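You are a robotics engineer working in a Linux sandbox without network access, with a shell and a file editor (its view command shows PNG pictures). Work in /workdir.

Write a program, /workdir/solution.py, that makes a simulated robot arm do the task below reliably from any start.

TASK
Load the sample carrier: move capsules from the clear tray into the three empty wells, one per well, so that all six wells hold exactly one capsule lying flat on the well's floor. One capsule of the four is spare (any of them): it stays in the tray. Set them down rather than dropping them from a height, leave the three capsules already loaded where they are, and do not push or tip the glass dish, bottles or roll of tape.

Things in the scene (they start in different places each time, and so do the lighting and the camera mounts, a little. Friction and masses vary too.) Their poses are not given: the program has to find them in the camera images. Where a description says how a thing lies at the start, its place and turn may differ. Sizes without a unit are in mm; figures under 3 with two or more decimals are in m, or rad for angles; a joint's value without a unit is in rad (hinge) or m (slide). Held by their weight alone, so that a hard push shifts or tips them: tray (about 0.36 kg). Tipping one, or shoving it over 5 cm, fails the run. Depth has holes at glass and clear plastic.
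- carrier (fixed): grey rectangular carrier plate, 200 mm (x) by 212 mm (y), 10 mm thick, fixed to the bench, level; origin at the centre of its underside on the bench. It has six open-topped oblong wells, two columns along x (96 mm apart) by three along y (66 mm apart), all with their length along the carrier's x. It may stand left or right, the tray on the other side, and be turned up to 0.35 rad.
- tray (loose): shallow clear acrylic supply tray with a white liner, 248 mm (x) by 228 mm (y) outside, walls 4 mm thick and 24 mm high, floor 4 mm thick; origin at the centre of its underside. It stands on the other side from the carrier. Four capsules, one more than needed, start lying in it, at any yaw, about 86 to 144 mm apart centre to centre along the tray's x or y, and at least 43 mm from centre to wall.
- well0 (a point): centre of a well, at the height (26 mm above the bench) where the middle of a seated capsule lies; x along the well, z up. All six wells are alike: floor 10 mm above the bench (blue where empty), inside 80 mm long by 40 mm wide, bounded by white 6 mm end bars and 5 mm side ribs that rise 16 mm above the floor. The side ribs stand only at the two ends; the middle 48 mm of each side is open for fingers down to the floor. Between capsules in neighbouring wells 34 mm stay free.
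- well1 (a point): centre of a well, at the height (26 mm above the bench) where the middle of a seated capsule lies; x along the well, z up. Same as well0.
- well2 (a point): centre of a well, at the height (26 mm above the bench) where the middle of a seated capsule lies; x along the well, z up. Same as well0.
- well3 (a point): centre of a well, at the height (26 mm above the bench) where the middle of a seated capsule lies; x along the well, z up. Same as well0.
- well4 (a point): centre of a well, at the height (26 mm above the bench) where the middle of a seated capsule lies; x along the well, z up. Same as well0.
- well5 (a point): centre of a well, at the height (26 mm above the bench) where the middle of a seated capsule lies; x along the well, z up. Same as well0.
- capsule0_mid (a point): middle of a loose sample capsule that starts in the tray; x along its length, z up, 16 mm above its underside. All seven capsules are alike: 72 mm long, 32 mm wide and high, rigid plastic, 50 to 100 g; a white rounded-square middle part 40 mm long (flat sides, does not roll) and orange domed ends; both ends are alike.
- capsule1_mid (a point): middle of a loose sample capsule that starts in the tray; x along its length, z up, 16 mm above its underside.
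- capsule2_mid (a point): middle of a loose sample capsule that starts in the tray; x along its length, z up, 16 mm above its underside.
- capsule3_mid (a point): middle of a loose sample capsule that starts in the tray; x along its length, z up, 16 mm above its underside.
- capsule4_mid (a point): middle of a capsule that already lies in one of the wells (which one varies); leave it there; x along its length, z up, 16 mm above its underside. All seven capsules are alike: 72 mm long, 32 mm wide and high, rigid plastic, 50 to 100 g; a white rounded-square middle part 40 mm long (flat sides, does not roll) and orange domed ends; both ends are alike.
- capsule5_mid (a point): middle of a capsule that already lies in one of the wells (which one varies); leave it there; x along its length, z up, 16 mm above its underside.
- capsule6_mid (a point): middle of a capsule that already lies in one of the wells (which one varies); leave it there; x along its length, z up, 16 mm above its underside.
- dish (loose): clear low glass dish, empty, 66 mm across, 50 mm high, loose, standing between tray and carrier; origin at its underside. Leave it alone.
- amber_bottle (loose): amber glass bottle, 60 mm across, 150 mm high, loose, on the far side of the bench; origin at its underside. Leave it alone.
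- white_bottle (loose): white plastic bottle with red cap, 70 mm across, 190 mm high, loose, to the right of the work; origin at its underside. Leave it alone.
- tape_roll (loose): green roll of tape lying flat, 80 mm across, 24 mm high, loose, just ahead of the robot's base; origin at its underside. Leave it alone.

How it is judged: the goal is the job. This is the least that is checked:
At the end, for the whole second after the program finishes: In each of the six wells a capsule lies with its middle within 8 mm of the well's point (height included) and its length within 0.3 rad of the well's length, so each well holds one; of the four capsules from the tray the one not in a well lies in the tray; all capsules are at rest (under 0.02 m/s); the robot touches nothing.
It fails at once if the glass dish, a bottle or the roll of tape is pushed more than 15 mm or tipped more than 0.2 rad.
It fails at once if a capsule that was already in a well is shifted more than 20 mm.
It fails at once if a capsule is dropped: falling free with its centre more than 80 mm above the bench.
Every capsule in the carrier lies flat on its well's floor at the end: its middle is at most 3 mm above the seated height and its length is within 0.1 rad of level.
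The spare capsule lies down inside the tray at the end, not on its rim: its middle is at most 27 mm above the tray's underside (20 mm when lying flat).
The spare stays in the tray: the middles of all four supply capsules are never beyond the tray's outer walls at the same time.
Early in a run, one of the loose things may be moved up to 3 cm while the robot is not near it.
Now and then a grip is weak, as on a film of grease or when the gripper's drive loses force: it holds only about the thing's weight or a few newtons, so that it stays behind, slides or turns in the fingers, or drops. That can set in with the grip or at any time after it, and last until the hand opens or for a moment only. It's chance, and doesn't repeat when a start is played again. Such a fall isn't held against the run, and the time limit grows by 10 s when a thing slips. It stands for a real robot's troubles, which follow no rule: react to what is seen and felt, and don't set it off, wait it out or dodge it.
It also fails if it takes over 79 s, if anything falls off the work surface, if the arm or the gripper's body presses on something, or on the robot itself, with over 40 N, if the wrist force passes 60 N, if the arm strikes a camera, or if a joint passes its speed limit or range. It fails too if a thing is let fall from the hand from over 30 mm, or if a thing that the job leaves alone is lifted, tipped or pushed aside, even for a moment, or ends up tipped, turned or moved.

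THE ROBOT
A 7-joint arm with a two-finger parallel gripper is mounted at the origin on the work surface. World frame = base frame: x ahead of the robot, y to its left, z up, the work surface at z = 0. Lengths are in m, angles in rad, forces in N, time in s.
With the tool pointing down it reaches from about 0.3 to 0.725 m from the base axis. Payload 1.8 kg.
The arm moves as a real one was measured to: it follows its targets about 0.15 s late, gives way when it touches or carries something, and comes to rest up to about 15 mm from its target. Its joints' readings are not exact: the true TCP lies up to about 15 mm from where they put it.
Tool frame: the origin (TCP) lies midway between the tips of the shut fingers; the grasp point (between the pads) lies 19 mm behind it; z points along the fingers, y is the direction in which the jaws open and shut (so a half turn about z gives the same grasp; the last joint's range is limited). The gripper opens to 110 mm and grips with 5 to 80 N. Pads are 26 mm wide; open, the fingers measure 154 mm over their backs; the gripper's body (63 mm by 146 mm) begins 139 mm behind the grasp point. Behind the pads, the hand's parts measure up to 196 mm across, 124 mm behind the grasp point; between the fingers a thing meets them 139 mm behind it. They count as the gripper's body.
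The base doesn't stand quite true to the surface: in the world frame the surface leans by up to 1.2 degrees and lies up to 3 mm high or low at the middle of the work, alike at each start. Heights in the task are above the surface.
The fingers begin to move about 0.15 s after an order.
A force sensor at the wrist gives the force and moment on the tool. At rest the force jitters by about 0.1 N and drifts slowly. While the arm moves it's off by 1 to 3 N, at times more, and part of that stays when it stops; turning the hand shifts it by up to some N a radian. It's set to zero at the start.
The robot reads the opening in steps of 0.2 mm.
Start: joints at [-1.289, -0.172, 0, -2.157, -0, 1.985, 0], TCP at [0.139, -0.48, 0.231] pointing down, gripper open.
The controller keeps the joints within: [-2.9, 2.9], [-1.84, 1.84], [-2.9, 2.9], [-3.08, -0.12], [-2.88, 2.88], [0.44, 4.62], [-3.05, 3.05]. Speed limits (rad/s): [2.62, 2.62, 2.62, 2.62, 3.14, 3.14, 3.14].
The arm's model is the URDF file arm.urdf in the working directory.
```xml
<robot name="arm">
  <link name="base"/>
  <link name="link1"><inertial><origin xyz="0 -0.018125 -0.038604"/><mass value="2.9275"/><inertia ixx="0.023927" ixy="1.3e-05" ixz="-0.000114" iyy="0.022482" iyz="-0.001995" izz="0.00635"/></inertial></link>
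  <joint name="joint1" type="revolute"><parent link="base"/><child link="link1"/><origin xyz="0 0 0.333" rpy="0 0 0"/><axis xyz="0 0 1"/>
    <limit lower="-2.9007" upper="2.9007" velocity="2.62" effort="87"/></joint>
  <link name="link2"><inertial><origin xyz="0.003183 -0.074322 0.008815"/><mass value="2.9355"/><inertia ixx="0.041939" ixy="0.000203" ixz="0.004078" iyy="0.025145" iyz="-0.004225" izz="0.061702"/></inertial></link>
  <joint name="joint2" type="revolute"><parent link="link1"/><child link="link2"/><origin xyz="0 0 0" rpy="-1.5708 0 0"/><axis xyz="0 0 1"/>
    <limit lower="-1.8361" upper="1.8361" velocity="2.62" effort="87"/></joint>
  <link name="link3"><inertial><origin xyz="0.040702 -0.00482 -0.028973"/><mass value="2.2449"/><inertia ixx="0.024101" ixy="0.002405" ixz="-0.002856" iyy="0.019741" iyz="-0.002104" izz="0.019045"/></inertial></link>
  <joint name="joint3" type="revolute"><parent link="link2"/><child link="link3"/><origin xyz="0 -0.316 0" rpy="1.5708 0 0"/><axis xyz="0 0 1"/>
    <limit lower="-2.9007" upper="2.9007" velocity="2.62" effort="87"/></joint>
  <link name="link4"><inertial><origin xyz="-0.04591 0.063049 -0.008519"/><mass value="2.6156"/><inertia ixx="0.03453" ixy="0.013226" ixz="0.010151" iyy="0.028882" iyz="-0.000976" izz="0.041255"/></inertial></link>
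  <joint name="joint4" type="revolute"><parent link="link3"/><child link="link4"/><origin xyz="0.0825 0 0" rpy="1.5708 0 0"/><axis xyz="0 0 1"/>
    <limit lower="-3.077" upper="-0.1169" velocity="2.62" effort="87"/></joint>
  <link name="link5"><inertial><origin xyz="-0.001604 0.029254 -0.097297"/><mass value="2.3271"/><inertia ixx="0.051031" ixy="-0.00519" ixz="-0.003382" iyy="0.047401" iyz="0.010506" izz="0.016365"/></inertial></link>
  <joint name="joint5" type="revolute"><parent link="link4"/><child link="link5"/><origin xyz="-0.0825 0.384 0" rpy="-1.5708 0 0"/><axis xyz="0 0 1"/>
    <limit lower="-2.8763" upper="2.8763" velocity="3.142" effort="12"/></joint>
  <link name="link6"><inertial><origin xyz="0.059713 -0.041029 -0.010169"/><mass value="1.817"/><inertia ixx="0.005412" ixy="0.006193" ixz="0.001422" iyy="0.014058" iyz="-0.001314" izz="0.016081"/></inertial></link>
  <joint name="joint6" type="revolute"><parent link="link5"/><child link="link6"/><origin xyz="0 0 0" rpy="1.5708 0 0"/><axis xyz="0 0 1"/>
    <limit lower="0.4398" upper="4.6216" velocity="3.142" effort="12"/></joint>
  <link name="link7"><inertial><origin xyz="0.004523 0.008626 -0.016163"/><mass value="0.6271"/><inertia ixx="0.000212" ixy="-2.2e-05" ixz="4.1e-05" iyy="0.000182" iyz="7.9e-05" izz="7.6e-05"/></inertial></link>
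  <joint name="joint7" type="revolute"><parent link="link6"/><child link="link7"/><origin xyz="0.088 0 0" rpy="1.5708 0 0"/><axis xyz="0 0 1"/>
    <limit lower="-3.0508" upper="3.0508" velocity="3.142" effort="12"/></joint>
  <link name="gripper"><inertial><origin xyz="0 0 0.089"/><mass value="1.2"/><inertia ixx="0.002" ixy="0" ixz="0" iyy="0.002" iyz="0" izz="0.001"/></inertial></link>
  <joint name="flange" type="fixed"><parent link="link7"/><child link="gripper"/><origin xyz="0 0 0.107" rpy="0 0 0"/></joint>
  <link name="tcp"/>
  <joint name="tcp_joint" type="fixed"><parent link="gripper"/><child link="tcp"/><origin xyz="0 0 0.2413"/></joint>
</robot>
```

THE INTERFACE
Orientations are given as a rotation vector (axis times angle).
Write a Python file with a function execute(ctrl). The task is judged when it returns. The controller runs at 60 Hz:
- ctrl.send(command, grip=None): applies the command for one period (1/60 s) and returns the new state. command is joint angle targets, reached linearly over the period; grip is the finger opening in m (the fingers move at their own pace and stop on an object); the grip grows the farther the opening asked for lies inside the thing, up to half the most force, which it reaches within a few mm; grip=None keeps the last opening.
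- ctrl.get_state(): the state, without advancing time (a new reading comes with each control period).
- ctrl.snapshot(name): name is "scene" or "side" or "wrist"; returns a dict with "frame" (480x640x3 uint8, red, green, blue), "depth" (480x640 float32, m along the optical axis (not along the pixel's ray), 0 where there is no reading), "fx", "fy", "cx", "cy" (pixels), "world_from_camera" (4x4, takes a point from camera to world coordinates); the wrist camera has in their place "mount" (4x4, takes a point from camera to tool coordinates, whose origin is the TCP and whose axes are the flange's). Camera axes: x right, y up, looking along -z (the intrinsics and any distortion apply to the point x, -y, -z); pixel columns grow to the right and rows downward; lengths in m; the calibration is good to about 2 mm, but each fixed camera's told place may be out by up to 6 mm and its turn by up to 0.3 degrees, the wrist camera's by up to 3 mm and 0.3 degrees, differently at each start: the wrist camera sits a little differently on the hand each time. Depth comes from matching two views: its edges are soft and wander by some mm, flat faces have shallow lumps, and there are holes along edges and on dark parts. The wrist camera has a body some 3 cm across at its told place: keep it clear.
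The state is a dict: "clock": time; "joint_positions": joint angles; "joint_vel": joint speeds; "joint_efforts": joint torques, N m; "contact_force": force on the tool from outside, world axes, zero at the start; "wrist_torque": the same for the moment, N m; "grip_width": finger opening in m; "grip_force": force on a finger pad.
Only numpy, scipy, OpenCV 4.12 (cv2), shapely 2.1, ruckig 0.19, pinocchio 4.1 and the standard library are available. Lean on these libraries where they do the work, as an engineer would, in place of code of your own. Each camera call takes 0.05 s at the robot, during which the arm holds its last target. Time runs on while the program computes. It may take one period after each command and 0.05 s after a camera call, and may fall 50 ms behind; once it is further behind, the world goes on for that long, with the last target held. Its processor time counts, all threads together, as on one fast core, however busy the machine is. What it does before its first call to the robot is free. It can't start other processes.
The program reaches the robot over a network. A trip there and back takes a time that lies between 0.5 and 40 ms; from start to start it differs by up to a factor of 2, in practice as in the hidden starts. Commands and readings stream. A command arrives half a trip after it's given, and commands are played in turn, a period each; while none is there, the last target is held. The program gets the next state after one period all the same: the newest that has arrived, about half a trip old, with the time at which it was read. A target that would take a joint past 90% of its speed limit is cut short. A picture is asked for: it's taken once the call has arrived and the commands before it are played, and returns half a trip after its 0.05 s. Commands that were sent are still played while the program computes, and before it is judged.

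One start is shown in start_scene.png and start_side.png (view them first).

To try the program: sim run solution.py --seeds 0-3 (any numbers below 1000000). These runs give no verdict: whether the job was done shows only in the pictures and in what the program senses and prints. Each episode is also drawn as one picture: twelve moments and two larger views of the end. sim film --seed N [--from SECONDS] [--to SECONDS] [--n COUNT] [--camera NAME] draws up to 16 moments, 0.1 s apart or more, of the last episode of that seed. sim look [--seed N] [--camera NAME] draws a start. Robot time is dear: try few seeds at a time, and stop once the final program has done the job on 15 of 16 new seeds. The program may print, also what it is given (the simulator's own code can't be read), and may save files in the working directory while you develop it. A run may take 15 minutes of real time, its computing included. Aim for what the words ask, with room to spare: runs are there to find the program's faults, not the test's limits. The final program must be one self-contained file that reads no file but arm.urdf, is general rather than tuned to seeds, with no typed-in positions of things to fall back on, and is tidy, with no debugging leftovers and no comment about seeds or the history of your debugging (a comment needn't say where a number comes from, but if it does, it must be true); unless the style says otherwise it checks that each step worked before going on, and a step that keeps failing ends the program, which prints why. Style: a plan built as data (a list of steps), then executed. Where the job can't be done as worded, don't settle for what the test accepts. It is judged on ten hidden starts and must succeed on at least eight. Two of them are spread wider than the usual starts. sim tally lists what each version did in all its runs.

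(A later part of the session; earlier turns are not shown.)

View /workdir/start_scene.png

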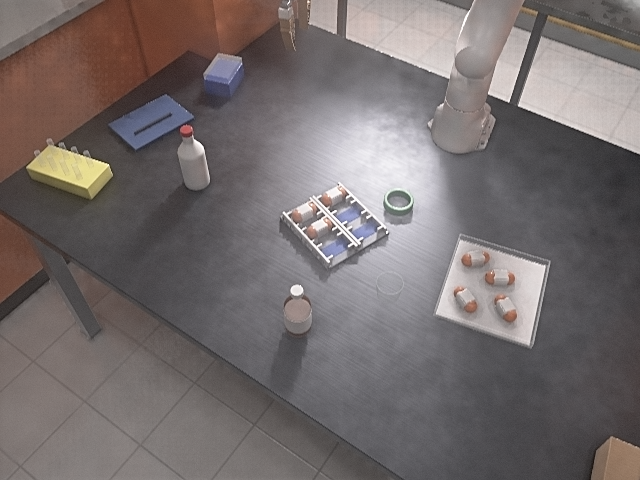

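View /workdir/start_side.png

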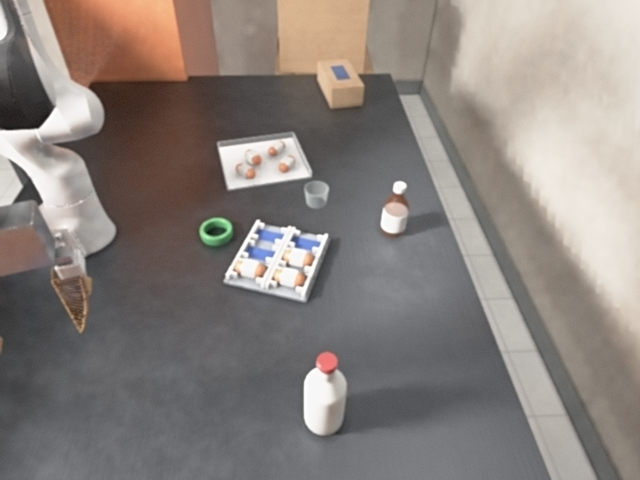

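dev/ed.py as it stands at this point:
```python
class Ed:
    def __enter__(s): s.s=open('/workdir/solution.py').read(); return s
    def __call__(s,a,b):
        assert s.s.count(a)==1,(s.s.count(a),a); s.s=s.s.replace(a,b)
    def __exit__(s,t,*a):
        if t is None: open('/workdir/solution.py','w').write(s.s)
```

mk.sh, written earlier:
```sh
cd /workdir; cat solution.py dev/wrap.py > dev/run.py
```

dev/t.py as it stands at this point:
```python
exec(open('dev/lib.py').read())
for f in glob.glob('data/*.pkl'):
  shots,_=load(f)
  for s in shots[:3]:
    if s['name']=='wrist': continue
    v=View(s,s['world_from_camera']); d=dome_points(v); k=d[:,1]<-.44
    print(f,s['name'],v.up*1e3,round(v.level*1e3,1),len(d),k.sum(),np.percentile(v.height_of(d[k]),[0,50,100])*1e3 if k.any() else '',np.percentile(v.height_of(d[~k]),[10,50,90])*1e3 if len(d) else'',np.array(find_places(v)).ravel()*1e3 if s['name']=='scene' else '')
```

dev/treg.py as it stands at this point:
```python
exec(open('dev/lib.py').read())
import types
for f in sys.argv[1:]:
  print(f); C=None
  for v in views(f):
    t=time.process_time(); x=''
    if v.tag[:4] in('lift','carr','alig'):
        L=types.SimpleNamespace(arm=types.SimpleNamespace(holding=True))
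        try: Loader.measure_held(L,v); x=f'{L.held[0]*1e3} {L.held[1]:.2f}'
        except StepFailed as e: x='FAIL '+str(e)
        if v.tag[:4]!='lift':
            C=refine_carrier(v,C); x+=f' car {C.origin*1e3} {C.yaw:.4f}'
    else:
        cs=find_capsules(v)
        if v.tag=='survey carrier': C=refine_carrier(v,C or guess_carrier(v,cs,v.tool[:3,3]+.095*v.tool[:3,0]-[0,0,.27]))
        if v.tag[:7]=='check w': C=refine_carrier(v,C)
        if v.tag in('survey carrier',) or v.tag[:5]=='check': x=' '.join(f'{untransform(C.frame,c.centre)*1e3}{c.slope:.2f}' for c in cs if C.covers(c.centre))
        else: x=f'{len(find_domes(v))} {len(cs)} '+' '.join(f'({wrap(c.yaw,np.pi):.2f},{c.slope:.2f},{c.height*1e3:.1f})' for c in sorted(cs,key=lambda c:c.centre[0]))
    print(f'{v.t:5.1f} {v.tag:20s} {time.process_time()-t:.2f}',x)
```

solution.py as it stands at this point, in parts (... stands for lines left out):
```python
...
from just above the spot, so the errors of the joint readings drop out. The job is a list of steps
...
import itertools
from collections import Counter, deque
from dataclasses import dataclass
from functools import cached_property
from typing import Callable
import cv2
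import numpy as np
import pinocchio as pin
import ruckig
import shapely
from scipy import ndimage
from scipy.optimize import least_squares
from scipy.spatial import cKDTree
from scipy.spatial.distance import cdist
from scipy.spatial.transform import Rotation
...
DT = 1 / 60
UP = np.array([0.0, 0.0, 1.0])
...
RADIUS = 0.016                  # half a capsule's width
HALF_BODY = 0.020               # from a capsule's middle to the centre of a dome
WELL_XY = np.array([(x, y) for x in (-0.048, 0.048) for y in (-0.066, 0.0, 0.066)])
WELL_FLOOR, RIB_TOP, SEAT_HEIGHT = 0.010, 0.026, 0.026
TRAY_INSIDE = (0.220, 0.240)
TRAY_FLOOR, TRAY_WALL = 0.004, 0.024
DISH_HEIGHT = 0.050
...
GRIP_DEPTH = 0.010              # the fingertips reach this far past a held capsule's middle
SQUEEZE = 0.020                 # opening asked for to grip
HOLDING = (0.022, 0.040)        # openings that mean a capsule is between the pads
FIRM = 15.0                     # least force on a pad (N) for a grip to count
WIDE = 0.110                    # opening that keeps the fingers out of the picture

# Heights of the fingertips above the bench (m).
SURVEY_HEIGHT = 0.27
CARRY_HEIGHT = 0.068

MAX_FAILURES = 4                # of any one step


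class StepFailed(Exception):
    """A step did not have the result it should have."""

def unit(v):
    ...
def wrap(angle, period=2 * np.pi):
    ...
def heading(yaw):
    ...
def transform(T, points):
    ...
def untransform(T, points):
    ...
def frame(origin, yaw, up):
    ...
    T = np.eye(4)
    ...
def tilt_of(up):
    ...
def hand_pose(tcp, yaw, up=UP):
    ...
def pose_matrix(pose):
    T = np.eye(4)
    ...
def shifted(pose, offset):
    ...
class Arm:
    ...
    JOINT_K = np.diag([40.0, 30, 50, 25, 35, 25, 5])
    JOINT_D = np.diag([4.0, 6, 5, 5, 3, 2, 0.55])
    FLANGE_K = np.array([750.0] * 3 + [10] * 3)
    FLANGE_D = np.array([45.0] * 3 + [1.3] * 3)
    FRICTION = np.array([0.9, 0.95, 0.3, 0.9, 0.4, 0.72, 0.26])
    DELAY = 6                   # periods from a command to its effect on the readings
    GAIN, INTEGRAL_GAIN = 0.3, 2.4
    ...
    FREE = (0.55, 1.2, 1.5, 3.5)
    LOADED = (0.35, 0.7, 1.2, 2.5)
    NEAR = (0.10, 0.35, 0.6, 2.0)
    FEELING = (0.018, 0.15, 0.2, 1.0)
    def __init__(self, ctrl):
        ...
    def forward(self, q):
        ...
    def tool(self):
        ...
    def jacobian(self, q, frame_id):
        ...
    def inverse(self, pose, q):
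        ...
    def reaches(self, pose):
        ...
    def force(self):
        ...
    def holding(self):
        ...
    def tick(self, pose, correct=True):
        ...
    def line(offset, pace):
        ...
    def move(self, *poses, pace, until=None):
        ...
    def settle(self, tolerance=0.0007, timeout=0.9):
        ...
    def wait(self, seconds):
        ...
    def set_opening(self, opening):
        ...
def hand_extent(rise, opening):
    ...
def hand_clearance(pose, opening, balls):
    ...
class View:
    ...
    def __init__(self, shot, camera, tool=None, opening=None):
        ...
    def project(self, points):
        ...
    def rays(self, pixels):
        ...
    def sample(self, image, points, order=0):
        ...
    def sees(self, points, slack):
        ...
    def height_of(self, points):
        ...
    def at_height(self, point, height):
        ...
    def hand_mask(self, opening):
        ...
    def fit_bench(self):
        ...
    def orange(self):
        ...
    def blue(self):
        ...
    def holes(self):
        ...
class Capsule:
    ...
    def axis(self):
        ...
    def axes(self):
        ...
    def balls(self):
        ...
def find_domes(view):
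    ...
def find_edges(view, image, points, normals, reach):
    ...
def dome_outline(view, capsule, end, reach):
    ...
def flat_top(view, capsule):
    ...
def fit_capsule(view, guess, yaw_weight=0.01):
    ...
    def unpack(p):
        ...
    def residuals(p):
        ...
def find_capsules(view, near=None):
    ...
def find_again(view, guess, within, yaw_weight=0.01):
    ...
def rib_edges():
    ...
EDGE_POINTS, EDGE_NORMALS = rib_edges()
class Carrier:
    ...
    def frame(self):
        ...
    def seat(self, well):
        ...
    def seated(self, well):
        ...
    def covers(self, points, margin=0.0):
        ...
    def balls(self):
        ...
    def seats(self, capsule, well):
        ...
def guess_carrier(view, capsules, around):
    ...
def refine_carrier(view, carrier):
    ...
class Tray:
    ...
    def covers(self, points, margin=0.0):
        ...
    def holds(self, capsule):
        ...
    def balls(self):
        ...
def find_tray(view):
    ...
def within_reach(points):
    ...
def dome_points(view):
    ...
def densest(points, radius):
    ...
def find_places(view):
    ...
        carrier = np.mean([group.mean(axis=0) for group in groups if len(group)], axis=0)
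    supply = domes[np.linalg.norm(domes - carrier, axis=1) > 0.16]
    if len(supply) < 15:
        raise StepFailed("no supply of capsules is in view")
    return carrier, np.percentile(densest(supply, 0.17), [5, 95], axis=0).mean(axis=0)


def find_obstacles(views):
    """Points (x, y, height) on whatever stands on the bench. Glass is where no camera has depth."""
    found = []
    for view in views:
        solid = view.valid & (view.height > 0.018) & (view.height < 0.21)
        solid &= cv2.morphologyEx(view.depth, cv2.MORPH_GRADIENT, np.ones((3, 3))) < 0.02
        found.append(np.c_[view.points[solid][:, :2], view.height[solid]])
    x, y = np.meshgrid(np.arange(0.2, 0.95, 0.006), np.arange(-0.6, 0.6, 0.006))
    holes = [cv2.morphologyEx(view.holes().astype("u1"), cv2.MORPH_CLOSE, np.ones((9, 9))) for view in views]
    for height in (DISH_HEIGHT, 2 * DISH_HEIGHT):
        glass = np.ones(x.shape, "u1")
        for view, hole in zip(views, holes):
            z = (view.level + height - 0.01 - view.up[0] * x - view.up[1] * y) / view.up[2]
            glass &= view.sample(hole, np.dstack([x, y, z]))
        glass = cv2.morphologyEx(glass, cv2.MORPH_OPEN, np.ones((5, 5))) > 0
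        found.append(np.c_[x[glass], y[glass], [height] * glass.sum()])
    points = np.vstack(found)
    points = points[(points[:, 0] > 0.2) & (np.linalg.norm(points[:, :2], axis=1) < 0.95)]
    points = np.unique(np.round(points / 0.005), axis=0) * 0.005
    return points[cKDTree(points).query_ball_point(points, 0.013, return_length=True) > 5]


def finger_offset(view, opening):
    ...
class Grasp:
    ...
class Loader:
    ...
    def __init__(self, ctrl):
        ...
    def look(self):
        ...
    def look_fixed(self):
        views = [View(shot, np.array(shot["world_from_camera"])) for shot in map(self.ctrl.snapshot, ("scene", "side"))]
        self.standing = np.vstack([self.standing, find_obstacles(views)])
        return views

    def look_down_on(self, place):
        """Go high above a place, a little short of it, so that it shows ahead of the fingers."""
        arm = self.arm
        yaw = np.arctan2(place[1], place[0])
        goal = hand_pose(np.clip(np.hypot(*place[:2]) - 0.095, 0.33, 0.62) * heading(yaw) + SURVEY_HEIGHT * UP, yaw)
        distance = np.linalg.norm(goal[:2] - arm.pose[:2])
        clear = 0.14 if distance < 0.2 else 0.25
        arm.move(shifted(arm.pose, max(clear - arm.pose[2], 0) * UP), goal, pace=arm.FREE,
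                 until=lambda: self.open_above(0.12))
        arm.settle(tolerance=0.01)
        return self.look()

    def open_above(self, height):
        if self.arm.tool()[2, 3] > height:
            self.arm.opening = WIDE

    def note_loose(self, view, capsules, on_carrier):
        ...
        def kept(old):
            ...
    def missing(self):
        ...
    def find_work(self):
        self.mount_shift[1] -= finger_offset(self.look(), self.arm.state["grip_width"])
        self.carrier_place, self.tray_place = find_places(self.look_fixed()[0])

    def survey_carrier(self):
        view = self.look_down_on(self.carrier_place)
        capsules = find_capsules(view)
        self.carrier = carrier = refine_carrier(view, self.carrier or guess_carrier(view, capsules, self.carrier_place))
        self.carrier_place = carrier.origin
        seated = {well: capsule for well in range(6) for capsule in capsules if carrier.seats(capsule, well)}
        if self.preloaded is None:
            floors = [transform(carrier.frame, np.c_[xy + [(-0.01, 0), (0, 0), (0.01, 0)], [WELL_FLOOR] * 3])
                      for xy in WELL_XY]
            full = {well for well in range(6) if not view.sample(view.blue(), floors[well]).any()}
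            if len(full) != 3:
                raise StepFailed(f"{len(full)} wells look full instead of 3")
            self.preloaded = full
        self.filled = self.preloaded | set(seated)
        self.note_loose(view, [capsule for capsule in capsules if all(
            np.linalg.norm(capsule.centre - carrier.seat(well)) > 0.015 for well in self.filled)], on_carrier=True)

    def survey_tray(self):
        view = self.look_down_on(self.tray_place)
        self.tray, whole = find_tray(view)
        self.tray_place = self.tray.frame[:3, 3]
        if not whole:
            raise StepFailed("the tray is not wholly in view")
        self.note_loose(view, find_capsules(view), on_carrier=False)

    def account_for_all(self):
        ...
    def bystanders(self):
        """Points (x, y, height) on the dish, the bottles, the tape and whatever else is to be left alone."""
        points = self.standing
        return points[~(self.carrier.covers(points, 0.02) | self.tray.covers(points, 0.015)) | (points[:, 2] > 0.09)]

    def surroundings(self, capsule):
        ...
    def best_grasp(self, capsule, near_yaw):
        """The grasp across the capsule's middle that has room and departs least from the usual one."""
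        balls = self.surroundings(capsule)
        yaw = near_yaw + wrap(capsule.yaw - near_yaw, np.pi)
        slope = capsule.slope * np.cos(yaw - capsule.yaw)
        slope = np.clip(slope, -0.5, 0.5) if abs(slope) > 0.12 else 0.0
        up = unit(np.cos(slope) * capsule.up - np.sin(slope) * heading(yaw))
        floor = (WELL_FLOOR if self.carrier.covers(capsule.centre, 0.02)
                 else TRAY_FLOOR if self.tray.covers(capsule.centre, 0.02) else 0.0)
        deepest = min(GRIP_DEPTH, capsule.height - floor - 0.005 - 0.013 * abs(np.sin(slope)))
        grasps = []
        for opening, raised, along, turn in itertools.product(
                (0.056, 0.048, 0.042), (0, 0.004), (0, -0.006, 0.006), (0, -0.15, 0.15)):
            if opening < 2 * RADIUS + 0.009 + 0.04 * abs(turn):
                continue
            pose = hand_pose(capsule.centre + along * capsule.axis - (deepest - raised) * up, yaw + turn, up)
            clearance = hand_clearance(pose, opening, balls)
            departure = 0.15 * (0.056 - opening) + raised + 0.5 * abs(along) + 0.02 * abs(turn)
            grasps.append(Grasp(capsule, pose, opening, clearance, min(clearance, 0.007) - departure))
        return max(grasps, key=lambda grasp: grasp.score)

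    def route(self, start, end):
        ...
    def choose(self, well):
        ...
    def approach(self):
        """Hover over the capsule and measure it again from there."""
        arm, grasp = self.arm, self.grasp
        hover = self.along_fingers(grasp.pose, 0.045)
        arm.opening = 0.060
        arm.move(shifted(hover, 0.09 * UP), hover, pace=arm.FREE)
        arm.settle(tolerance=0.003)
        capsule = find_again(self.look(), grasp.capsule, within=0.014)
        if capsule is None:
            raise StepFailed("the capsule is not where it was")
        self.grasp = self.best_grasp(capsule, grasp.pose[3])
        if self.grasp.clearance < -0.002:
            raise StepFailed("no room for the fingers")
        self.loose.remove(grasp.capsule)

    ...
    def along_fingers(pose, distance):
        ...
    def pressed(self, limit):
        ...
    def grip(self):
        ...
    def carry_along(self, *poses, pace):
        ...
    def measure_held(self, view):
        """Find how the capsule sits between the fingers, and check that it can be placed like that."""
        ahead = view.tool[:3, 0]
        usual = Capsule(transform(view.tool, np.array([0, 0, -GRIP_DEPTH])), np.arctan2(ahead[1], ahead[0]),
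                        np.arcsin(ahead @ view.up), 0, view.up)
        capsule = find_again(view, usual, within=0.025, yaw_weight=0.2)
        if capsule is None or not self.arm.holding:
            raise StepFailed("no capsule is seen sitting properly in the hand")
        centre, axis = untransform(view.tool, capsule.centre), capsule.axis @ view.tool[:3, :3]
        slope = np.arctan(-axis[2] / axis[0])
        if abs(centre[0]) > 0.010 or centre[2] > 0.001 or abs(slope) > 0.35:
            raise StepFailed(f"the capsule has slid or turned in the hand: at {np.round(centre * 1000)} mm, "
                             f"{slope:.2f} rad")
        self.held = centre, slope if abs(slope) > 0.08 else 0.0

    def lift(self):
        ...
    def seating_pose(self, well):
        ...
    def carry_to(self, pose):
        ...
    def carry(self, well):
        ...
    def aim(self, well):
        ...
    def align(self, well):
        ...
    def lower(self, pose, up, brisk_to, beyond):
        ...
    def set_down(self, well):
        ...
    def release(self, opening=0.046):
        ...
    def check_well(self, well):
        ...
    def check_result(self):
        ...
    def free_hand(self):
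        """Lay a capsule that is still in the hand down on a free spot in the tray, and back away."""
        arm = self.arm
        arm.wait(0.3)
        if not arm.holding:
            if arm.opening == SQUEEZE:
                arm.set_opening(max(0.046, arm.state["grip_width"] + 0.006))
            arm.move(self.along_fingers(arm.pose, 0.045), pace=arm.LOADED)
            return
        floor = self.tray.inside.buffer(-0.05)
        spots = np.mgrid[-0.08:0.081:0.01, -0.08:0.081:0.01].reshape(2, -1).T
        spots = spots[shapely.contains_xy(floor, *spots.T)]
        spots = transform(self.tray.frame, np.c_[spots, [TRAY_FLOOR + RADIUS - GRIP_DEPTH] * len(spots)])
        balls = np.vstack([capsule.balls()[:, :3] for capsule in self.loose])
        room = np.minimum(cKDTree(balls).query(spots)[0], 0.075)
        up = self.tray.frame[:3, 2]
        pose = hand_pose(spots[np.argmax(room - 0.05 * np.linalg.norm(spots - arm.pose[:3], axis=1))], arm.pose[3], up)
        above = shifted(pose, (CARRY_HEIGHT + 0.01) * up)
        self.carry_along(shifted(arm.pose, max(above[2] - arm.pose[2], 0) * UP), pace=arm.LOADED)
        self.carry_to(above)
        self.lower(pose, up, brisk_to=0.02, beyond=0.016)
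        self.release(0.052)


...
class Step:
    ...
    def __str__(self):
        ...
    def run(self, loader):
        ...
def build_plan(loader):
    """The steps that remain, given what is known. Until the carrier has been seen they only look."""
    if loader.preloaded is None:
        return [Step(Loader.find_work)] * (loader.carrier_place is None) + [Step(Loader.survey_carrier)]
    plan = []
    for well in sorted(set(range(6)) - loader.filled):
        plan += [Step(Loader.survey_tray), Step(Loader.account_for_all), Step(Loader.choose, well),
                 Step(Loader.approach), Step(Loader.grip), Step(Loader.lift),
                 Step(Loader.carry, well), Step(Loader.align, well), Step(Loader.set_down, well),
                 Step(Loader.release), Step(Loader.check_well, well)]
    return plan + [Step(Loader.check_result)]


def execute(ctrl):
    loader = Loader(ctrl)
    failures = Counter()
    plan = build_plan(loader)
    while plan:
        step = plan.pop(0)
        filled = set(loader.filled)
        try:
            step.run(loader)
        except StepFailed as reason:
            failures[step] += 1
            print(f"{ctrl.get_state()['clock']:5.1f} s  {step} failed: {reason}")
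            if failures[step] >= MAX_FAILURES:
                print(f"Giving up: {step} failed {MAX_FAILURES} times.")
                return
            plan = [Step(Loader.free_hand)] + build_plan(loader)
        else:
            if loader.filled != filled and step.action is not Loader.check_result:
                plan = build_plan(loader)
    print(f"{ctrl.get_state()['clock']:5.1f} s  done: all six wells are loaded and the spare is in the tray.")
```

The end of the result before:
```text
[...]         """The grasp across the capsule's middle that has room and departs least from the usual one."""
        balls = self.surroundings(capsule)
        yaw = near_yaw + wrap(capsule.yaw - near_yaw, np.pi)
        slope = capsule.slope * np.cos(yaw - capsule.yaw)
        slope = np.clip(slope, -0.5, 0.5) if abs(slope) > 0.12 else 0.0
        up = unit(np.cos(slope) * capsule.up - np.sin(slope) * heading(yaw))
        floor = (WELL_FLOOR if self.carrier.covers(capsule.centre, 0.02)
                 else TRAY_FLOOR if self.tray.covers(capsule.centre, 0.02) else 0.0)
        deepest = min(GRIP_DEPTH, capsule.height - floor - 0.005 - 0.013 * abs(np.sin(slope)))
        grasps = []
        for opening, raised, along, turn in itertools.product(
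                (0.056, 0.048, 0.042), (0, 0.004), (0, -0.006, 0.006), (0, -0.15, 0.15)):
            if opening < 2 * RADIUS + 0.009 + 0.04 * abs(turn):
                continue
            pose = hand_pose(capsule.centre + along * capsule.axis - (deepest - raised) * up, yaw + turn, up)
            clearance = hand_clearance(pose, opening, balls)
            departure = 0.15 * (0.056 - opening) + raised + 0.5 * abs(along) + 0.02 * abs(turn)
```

```bash
cd /workdir; PYTHONPATH=dev python3 - <<'E'
from ed import Ed
with Ed() as rep:
    s=rep.s
    a=s.index('def find_obstacles'); b=s.index('    points = np.vstack(found)')
    rep.s=s[:a]+'''def find_obstacles(views, lowest):
    """Points (x, y, height) on solid things above `lowest`, and on glass: where no camera has depth."""
    x, y = np.meshgrid(np.arange(0.2, 0.95, 0.006), np.arange(-0.6, 0.6, 0.006))
    glass = np.ones(x.shape, "u1")
    found = []
    for view in views:
        solid = view.valid & (view.height > lowest) & (view.height < 0.21)
        solid &= cv2.morphologyEx(view.depth, cv2.MORPH_GRADIENT, np.ones((3, 3))) < 0.02
        found.append(np.c_[view.points[solid][:, :2], view.height[solid]])
        z = (view.level + 0.8 * DISH_HEIGHT - view.up[0] * x - view.up[1] * y) / view.up[2]
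        holes = cv2.morphologyEx(view.holes().astype("u1"), cv2.MORPH_CLOSE, np.ones((9, 9)))
        glass &= view.sample(holes, np.dstack([x, y, z]))
    glass = cv2.morphologyEx(glass, cv2.MORPH_OPEN, np.ones((5, 5))) > 0
    found.append(np.c_[x[glass], y[glass], [DISH_HEIGHT] * glass.sum()])
'''+s[b:]
    rep('''        views = [View(shot, np.array(shot["world_from_camera"])) for shot in map(self.ctrl.snapshot, ("scene", "side"))]
        self.standing = np.vstack([self.standing, find_obstacles(views)])
        return views
''','''        shots = [self.ctrl.snapshot(name) for name in ("scene", "side")]
        return [View(shot, np.array(shot["world_from_camera"])) for shot in shots]
''')
    rep('''        self.carrier_place, self.tray_place = find_places(self.look_fixed()[0])
''','''        views = self.look_fixed()
        self.standing = find_obstacles(views, lowest=0.018)
        self.carrier_place, self.tray_place = find_places(views[0])

    def update_obstacles(self):
        """Add where the dish and the bottles are now, in case one was moved; capsules are too low to count."""
        self.standing = np.unique(np.vstack([self.standing, find_obstacles(self.look_fixed(), lowest=0.075)]), axis=0)
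''')
    rep("self.tray.covers(points, 0.015)) | (points[:, 2] > 0.09)]","self.tray.covers(points, 0.015))]")
    rep('''        distance = np.linalg.norm(goal[:2] - arm.pose[:2])
        clear = 0.14 if distance < 0.2 else 0.25
        arm.move(shifted(arm.pose, max(clear - arm.pose[2], 0) * UP), goal, pace=arm.FREE,
                 until=lambda: self.open_above(0.12))
        arm.settle(tolerance=0.01)
        return self.look()

    def open_above(self, height):
        if self.arm.tool()[2, 3] > height:
            self.arm.opening = WIDE
''','''        arm.move(self.raised(arm.pose, goal), goal, pace=arm.FREE, until=self.open_when_high)
        arm.settle(tolerance=0.01)
        return self.look()

    @staticmethod
    def raised(pose, other):
        """The pose lifted high enough to go straight between it and another, high one."""
        height = 0.15 if np.linalg.norm(other[:2] - pose[:2]) < 0.22 else OVER_BOTTLES
        return shifted(pose, max(height - pose[2], 0) * UP)

    def open_when_high(self):
        if self.arm.pose[2] > 0.20:
            self.arm.opening = WIDE
''')
    rep("arm.move(shifted(hover, 0.09 * UP), hover, pace=arm.FREE)","arm.move(self.raised(hover, arm.pose), hover, pace=arm.FREE)")
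    rep("SURVEY_HEIGHT = 0.27\n","SURVEY_HEIGHT = 0.27\nOVER_BOTTLES = 0.24\n")
    s=rep.s
    a=s.index('        seated = {well: capsule for well in range(6)'); b=s.index('    def survey_tray')
    rep.s=s[:a]+'''        blue = view.blue()
        floors = [np.c_[xy + [(-0.01, 0), (0, 0), (0.01, 0)], [WELL_FLOOR] * 3] for xy in WELL_XY]
        covered = {well for well in range(6) if not view.sample(blue, transform(carrier.frame, floors[well])).any()}
        if self.preloaded is None:
            if len(covered) != 3:
                raise StepFailed(f"{len(covered)} wells look full instead of 3")
            self.preloaded = covered
        filled = set(self.preloaded)
        for well in covered - filled:
            capsule = find_again(view, carrier.seated(well), within=0.015)
            # A well that is hidden under a stray capsule is taken to be as it was.
            if well in self.filled if capsule is None else carrier.seats(capsule, well):
                filled.add(well)
        self.filled = filled
        self.note_loose(view, [capsule for capsule in capsules if all(
            np.linalg.norm(capsule.centre - carrier.seat(well)) > 0.015 for well in filled)], on_carrier=True)

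'''+s[b:]
    rep("(0, -0.006, 0.006), (0, -0.15, 0.15)):","(0, -0.005, 0.005), (0, -0.15, 0.15, -0.3, 0.3)):")
    rep("abs(centre[0]) > 0.010","abs(centre[0]) > 0.009")
    rep('''            arm.move(self.along_fingers(arm.pose, 0.045), pace=arm.LOADED)
            return
''','''            if arm.pose[2] < CARRY_HEIGHT:
                arm.move(self.along_fingers(arm.pose, 0.045), pace=arm.LOADED)
            return
''')
    rep('''Step(Loader.account_for_all), Step(Loader.choose, well),
                 Step(Loader.approach), Step(Loader.grip), Step(Loader.lift),''','''Step(Loader.update_obstacles), Step(Loader.account_for_all),
                 Step(Loader.choose, well), Step(Loader.approach), Step(Loader.grip), Step(Loader.lift),''')
    rep('''                plan = build_plan(loader)
    print''','''                plan = build_plan(loader)
            if step.action is Loader.check_well:
                failures.clear()
    print''')
E
rm dev/verbose; sh dev/mk.sh; sim run dev/run.py --seeds 5,10,12,14 2>&1 | cut -c1-230
```

```text
seed 5: ran (49.98 s, 1.28 s of it while the program computed)
  peaks (forces smoothed over 0.04 s; joint_speed as a share of its limit): {'wrist_N': 6.78, 'joint_speed': 0.48}
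  printed:
      4.0 approach             F[2.4 1.8 3. ] [587.3  65.5  26.8] h20.3 sl-0.02 yaw0.51 op0.056 cl30.1 sc7.0
      8.1 lift                 F[0.9 1.1 3.3] held[ -1.5  -0.  -10.4] 0.00 f40.0
     12.8 set down (well 0)    F[ 2.1  2.5 13.6]  off[-0.  -0.3  0.2]
     15.4 check well (well 0)  F[0.6 0.7 1.6] [ 0.3 -0.6  0.1]-0.02
     18.7 approach             F[1.1 1.1 2.9] [481.3 111.5  25.4] h20.0 sl-0.02 yaw0.94 op0.056 cl15.5 sc7.0
     22.8 lift                 F[1.2 0.6 2.7] held[ -0.8  -0.4 -10.4] 0.00 f40.0
     27.7 set down (well 2)    F[ 3.   1.8 13.6]  off[ 0.1 -0.7 -0. ]
     30.4 check well (well 2)  F[0.6 0.7 1.4] [ 0.5 -0.9 -0.1]-0.01
     33.5 approach             F[2.4 1.6 3. ] [611.  154.   28.5] h20.1 sl0.00 yaw-0.54 op0.056 cl12.2 sc7.0
     37.7 lift                 F[1.2 0.9 2.7] held[ -1.6   0.3 -10.6] 0.00 f40.0
     42.8 set down (well 4)    F[ 2.5  2.  12.7]  off[0.4 0.4 0. ]
     45.5 check well (well 4)  F[1.1 0.6 1.7] [ 0.6 -0.1  0.3]0.00
     45.9 check result         F[2.6 1.3 3.2] {0, 1, 2, 3, 4, 5} loose 1[-0.6 -0.4  0.9]0.01
     48.1 s  done: all six wells are loaded and the spare is in the tray.
    data/r237150_14778.pkl
seed 10: ran (50.75 s, 1.31 s of it while the program computed)
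  peaks (forces smoothed over 0.04 s; joint_speed as a share of its limit): {'wrist_N': 6.34, 'joint_speed': 0.62}
  printed:
      4.9 approach             F[2.5 1.1 3.1] [ 539.4 -277.5   22.6] h20.1 sl-0.00 yaw-0.16 op0.056 cl20.4 sc7.0
      8.9 lift                 F[0.4 1.2 2.9] held[ -1.   -0.  -10.4] 0.00 f40.0
     13.9 set down (well 2)    F[ 3.5  1.8 13.9]  off[ 0.4 -0.4  0. ]
     16.6 check well (well 2)  F[0.8 0.6 1.4] [ 0.7 -0.4  0.1]0.02
     19.9 approach             F[1.5 1.8 2.9] [ 440.3 -316.5   20.7] h20.0 sl-0.02 yaw-0.26 op0.056 cl20.9 sc7.0
     24.0 lift                 F[0.6 1.1 1.9] held[ -0.9  -0.  -10.4] 0.00 f40.0
     28.8 set down (well 3)    F[ 3.5  0.6 12.7]  off[ 0.3  0.1 -0.1]
     31.4 check well (well 3)  F[0.9 0.5 1.5] [ 0.6 -0.1  0.1]0.01
     34.3 approach             F[2.1 2.1 2.8] [ 557.2 -368.4   22.1] h20.0 sl0.02 yaw-0.90 op0.056 cl19.7 sc7.0
     38.4 lift                 F[0.4 0.9 2.9] held[ -1.4   0.2 -11.2] 0.00 f40.0
     43.4 set down (well 4)    F[ 2.7  0.4 10.4]  off[-0.  -0.  -0.1]
     46.0 check well (well 4)  F[1.1 0.3 1.8] [ 0.4 -0.4  0. ]0.01
     46.6 check result         F[2.4 1.  2.8] {0, 1, 2, 3, 4, 5} loose 1[ 0.6 -0.5 -0.3]-0.01
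     48.9 s  done: all six wells are loaded and the spare is in the tray.
    data/r237132_14774.pkl
seed 12: ran (51.13 s, 1.27 s of it while the program computed)
  peaks (forces smoothed over 0.04 s; joint_speed as a share of its limit): {'wrist_N': 5.56, 'joint_speed': 0.54}
  printed:
      4.3 approach             F[1.2 1.2 3.5] [609.6 145.9  32.4] h20.1 sl-0.01 yaw-0.45 op0.056 cl26.8 sc7.0
      8.4 lift                 F[0.7 0.8 3. ] held[ -1.2  -0.1 -10.5] 0.00 f40.0
     13.6 set down (well 0)    F[ 2.3  1.7 11.2]  off[ 0.3  0.3 -0.3]
     16.2 check well (well 0)  F[0.8 0.5 1.4] [ 0.7 -0.   0.3]-0.01
     19.2 approach             F[2.4 1.9 2.6] [649.8 243.3  34.9] h20.0 sl-0.02 yaw0.13 op0.048 cl9.1 sc5.8
     23.2 lift                 F[0.5 0.5 3. ] held[ -1.4  -0.3 -10.9] 0.00 f40.0
     28.4 set down (well 2)    F[ 3.5  2.  13.8]  off[-0.1 -0.3 -0.1]
     31.0 check well (well 2)  F[1.  0.7 1.3] [ 0.1 -0.5  0.2]-0.01
     34.0 approach             F[1.2 1.3 2.8] [531.8 256.6  33. ] h20.0 sl0.00 yaw-0.91 op0.056 cl24.8 sc7.0
     38.4 lift                 F[0.5 0.8 1.9] held[ -1.7   0.  -10.3] 0.00 f40.0
     43.9 set down (well 3)    F[ 3.2  2.3 14.8]  off[ 0.5  0.4 -0.1]
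     46.6 check well (well 3)  F[0.4 0.4 1.7] [ 0.6 -0.2  0. ]-0.01
     47.1 check result         F[2.3 2.  3.3] {0, 1, 2, 3, 4, 5} loose 1[-0.4 -0.3  0.1]-0.01
     49.3 s  done: all six wells are loaded and the spare is in the tray.
    data/r237171_14775.pkl
seed 14: ran (58.91 s, 1.5 s of it while the program computed)
  peaks (forces smoothed over 0.04 s; joint_speed as a share of its limit): {'wrist_N': 6.28, 'joint_speed': 0.66}
  printed:
      4.2 approach             F[1.9 1.2 2.6] [539.4  71.2  29.1] h20.0 sl-0.01 yaw1.24 op0.056 cl18.7 sc7.0
      8.5 lift                 F[0.9 0.7 1.9] 
      9.1 s  lift failed: the capsule slipped out of the hand
     12.1 approach             F[1.8 1.2 2.9] [540.2  71.   29.1] h20.0 sl-0.01 yaw1.23 op0.056 cl17.9 sc7.0
     16.4 lift                 F[0.8 0.8 2.4] held[  0.2  -0.6 -10.2] 0.00 f40.0
     21.5 set down (well 0)    F[ 2.8  2.1 11.8]  off[ 0.3 -0.2 -0.1]
     24.1 check well (well 0)  F[0.7 0.6 1.3] [ 0.3 -0.5 -0.3]0.01
     27.3 approach             F[2.3 1.5 2.9] [619.6  79.8  30.9] h20.0 sl-0.01 yaw1.34 op0.056 cl25.3 sc7.0
     31.7 lift                 F[1.  0.6 2.8] held[ -0.   -0.6 -10.1] 0.00 f40.0
     36.4 set down (well 3)    F[ 3.   2.2 13.4]  off[ 0.3 -0.2 -0.5]
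     39.1 check well (well 3)  F[0.5 0.5 1.5] [ 0.4 -0.7 -0. ]0.01
     42.4 approach             F[1.3 2.1 3.4] [525.7 161.   29.8] h19.9 sl-0.00 yaw-0.36 op0.056 cl11.4 sc7.0
     46.4 lift                 F[0.8 0.6 2.2] held[ -1.4  -0.1 -10.4] 0.00 f13.4
     51.3 set down (well 4)    F[0.8 0.8 6. ]  off[ 1.  -0.9 -6.2]
     54.3 check well (well 4)  F[0.9 0.4 1.6] [ 0.4 -1.4 -0.1]0.00
     54.9 check result         F[2.  1.1 3. ] {0, 1, 2, 3, 4, 5} loose 1[-0.5 -0.9  0.1]0.00
     57.0 s  done: all six wells are loaded and the spare is in the tray.
    data/r237353_14776.pkl
seed 5 drawn, picture: /workdir/pics/film_12_5.png
seed 10 drawn, picture: /workdir/pics/film_12_10.png
seed 12 drawn, picture: /workdir/pics/film_12_12.png
seed 14 drawn, picture: /workdir/pics/film_12_14.png
4 run
```

```bash
cd /workdir; cat > dev/stage.py <<'E'

_carry=Loader.carry
def carry(self,well):
    if not STAGES: return _carry(self,well)
    st=STAGES.pop(0); up=self.carrier.up; pose=self.seating_pose(well); X=self.carrier.frame[:3,0]; Y=self.carrier.frame[:3,1]
    if st=='ok': return _carry(self,well)
    if st=='bench':
        a=self.tray.frame[:3,3]; b=self.carrier.origin; c=[(a+b)/2+[dx,dy,0] for dx in np.arange(-.1,.12,.02) for dy in(-.02,0,.02)]
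        pts=np.vstack([self.bystanders()[:,:2],self.tray.balls()[:,:2],self.carrier.balls()[:,:2]]); d=cKDTree(pts).query(np.array(c)[:,:2])[0]
        pose=hand_pose(c[np.argmax(np.minimum(d,.06))]+.006*up,.3,up); print('bench room',d.max())
    if st=='bar': pose=shifted(pose,.016*X*np.sign(WELL_XY[well][0])+.008*up)
    if st=='across': pose=shifted(pose,.016*up+.01*X); pose[3]+=.7
    if st=='rim':
        T=self.tray.frame; h=self.tray.inside.bounds[2:]; c=[(transform(T,np.r_[np.array(e)*(np.array(h)-.008)+t*np.array(e)[::-1],.03]),np.arctan2(*(T[:2,:2]@e)[::-1])) for e in((1,0),(-1,0),(0,1),(0,-1)) for t in(-.05,0,.05)]
        pts=np.vstack([self.bystanders()[:,:2]]+[k.balls()[:,:2] for k in self.loose]); p,y=max(c,key=lambda c:min(.08,cKDTree(pts).query(c[0][:2])[0])-.05*abs(np.linalg.norm(c[0])-.5)); pose=hand_pose(p,wrap(y,np.pi),up)
    self.carry_to(shifted(pose,.05*up)); self.arm.settle(); self.lower(pose,up,.02,.02); self.release(.05)
    raise StepFailed('STAGED '+st)
Loader.carry=carry
E
mk(){ (cat solution.py; echo "STAGES=$2"; cat dev/stage.py dev/wrap.py) > dev/$1.py; }
mk sa "['bench','ok','bar']"; mk sb "['across','ok','rim']"
(sim run dev/sa.py --seeds 6 > dev/a.txt 2>&1; sim run dev/sb.py --seeds 9 > dev/b.txt 2>&1); cut -c1-200 dev/a.txt dev/b.txt
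cat > dev/route.py <<'E'
exec(open('dev/lib.py').read())
ims=[]
for f in sys.argv[1:]:
    shots,log=load(f); fx=[s for s in shots if s['name']!='wrist']
    im=np.zeros((420,640,3),'u1'); P=lambda p:(int(320-p[1]*500),int(490-p[0]*500))
    for i in range(0,len(fx),2):
        ob=find_obstacles([View(s,s['world_from_camera']) for s in fx[i:i+2]],.075 if i else .018)
        for p in ob[np.argsort(ob[:,2])]: cv2.circle(im,P(p),1,(0,200,255) if i else (255,int(p[2]*1200),0 if abs(p[2]-.05)>1e-4 else 255),-1 if not i else 1)
    for q,st,g,tag,p in log:
        if tag.startswith('carry'): cv2.circle(im,P(fk(st['joint_positions'])[:3,3]),1,(0,255,0),-1)
    ims.append(im)
grid(ims,2)
E
python3 dev/route.py data/r237150* data/r237132* data/r237171* data/r237353*
```

View /workdir/dev/m1.png

```text
seed 6: ran (78.85 s, 1.87 s of it while the program computed)
  peaks (forces smoothed over 0.04 s; joint_speed as a share of its limit): {'wrist_N': 6.99, 'joint_speed': 0.71}
  printed:
      4.9 approach             F[1.3 1.3 2.6] [ 482.8 -123.4   26.8] h20.1 sl0.00 yaw0.43 op0.056 cl18.2 sc7.0
      9.0 lift                 F[0.7 0.6 2.2] held[ -0.1  -0.2 -10.2] 0.00 f40.0
    bench room 0.09114112755445859
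     16.3 s  carry (well 0) failed: STAGED bench
     22.9 approach             F[2.3 1.  2.8] [422.2  80.4  24.2] h16.1 sl-0.01 yaw0.31 op0.056 cl30.3 sc7.0
     26.8 lift                 F[0.9 0.8 3.1] held[-0.1 -0.1 -9.7] 0.00 f40.0
     31.2 set down (well 0)    F[ 3.4  2.7 16.3]  off[ 0.6 -0.3 -0.2]
     33.8 check well (well 0)  F[0.9 0.5 1.6] [ 1.1 -0.5 -0. ]-0.00
     36.8 approach             F[2.7 1.1 2.7] [ 580.2 -124.4   28.2] h20.0 sl0.01 yaw-0.02 op0.056 cl16.8 sc7.0
     40.7 lift                 F[0.6 0.7 2.5] held[ 0.1  0.2 -9.7] 0.00 f0.0
     41.3 s  lift failed: the capsule slipped out of the hand
     44.4 approach             F[2.3 1.2 2.8] [ 580.2 -125.3   28.2] h19.9 sl-0.01 yaw-0.01 op0.056 cl15.6 sc7.0
     48.4 lift                 F[0.7 0.6 2.8] held[ -0.7   0.  -10.8] 0.00 f40.0
     55.6 s  carry (well 1) failed: STAGED bar
     62.3 approach             F[2.1 1.6 2.3] [ 580.8 -198.7   27.9] h20.2 sl-0.03 yaw-0.20 op0.056 cl39.8 sc7.0
     66.4 lift                 F[0.8 0.7 3.1] held[ -1.1   0.  -10.2] 0.00 f40.0
     71.4 set down (well 5)    F[ 3.5  2.1 15.2]  off[ 0.6 -0.2 -0.3]
     74.1 check well (well 5)  F[0.8 0.6 1.7] [ 1.2 -0.3  0.1]0.01
     74.5 check result         F[2.6 3.2 3.1] {0, 1, 2, 3, 4, 5} loose 1[ 0.1 -1.   0.1]0.02
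     76.7 s  done: all six wells are loaded and the spare is in the tray.
    data/r238541_22411.pkl
seed 6 drawn, picture: /workdir/pics/film_13_6.png
1 run
seed 9: ran (27.4 s, 1.23 s of it while the program computed)
  peaks (forces smoothed over 0.04 s; joint_speed as a share of its limit): {'wrist_N': 14.42, 'joint_speed': 0.58}
  printed:
      4.1 approach             F[1.2 1.8 2.7] [559.2 159.7  31.7] h19.5 sl-0.01 yaw-0.83 op0.056 cl16.7 sc7.0
      8.5 lift                 F[0.9 0.6 2.4] held[ -1.3   0.4 -10.5] 0.00 f40.0
     17.5 s  carry (well 1) failed: STAGED across
     21.9 s  choose (well 1) failed: no capsule that may be taken has room for the fingers within reach
     23.9 s  choose (well 1) failed: no capsule that may be taken has room for the fingers within reach
     24.8 s  choose (well 1) failed: no capsule that may be taken has room for the fingers within reach
     25.6 s  choose (well 1) failed: no capsule that may be taken has room for the fingers within reach
    Giving up: choose (well 1) failed 4 times.
    data/r238919_24882.pkl
seed 9 drawn, picture: /workdir/pics/film_14_9.png
1 run
```

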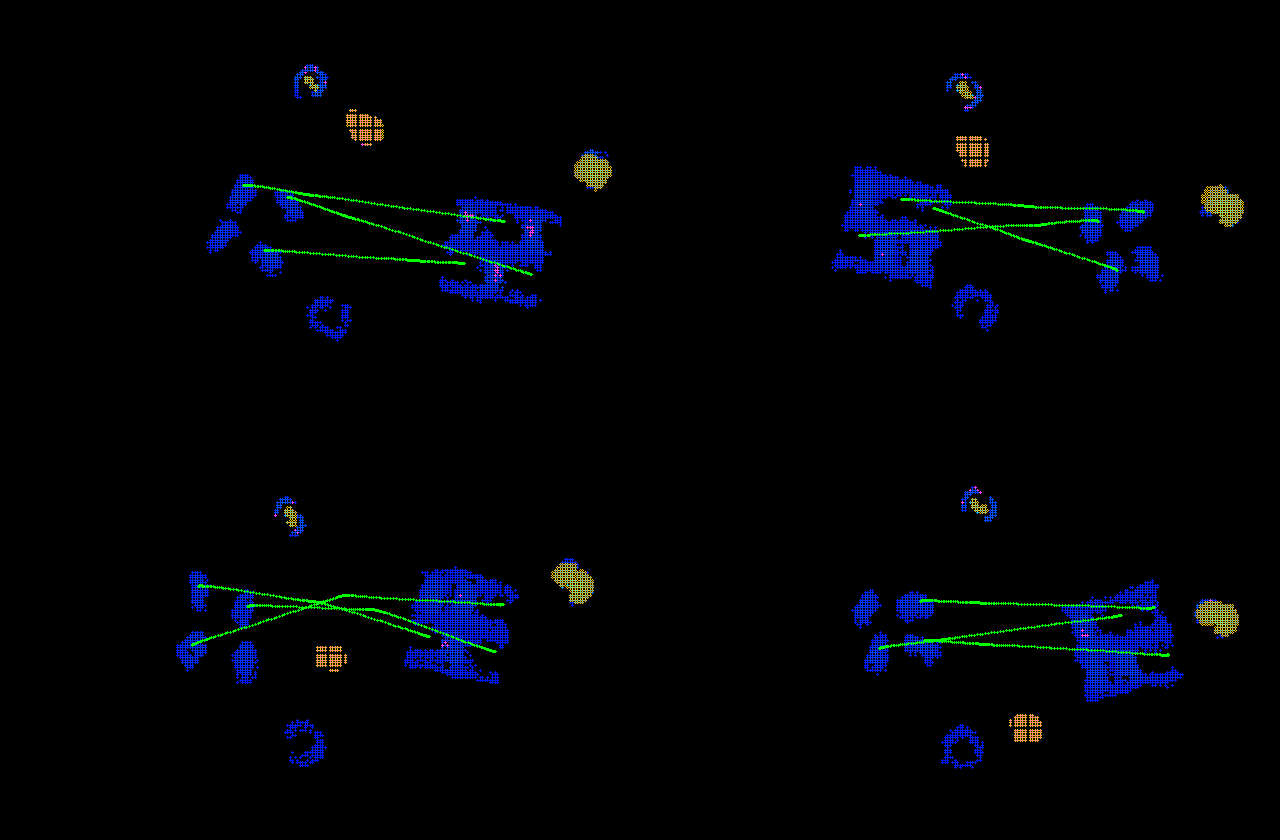

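```bash
cd /workdir; cat > dev/t.py <<'E'
exec(open('dev/lib.py').read())
ims=[];C=None
for v in views('data/r238919_24882.pkl'):
    if v.tag in('survey carrier','account for all'):
        cs=find_capsules(v); C=refine_carrier(v,C or guess_carrier(v,cs,v.tool[:3,3]+.095*v.tool[:3,0]-[0,0,.27]))
        print(v.t,[(untransform(C.frame,c.centre)*1e3,round(wrap(c.yaw-C.yaw,np.pi),2),round(c.slope,2)) for c in cs if C.covers(c.centre)])
        ims.append(draw(v,cs,(180,20,460,290),3))
grid(ims[:2],2)
E
python3 dev/t.py
```

View /workdir/dev/m1.png

```text
2.2667 [(array([-48.4, -65.8,  25.4]), np.float64(0.0), np.float64(-0.01)), (array([ 47.3, -65.6,  25.6]), np.float64(-0.01), np.float64(-0.0)), (array([47.2,  0.2, 25.8]), np.float64(-0.01), np.float64(-0.02))]
21.75 [(array([-40.5,  -8.6,  25.8]), np.float64(0.67), np.float64(-0.02)), (array([ 47.4, -65.6,  25.6]), np.float64(-0.01), np.float64(0.01)), (array([-48.4, -65.6,  25.7]), np.float64(-0.01), np.float64(-0.03)), (array([47.2, -0. , 25.6]), np.float64(-0.01), np.float64(0.01))]
```

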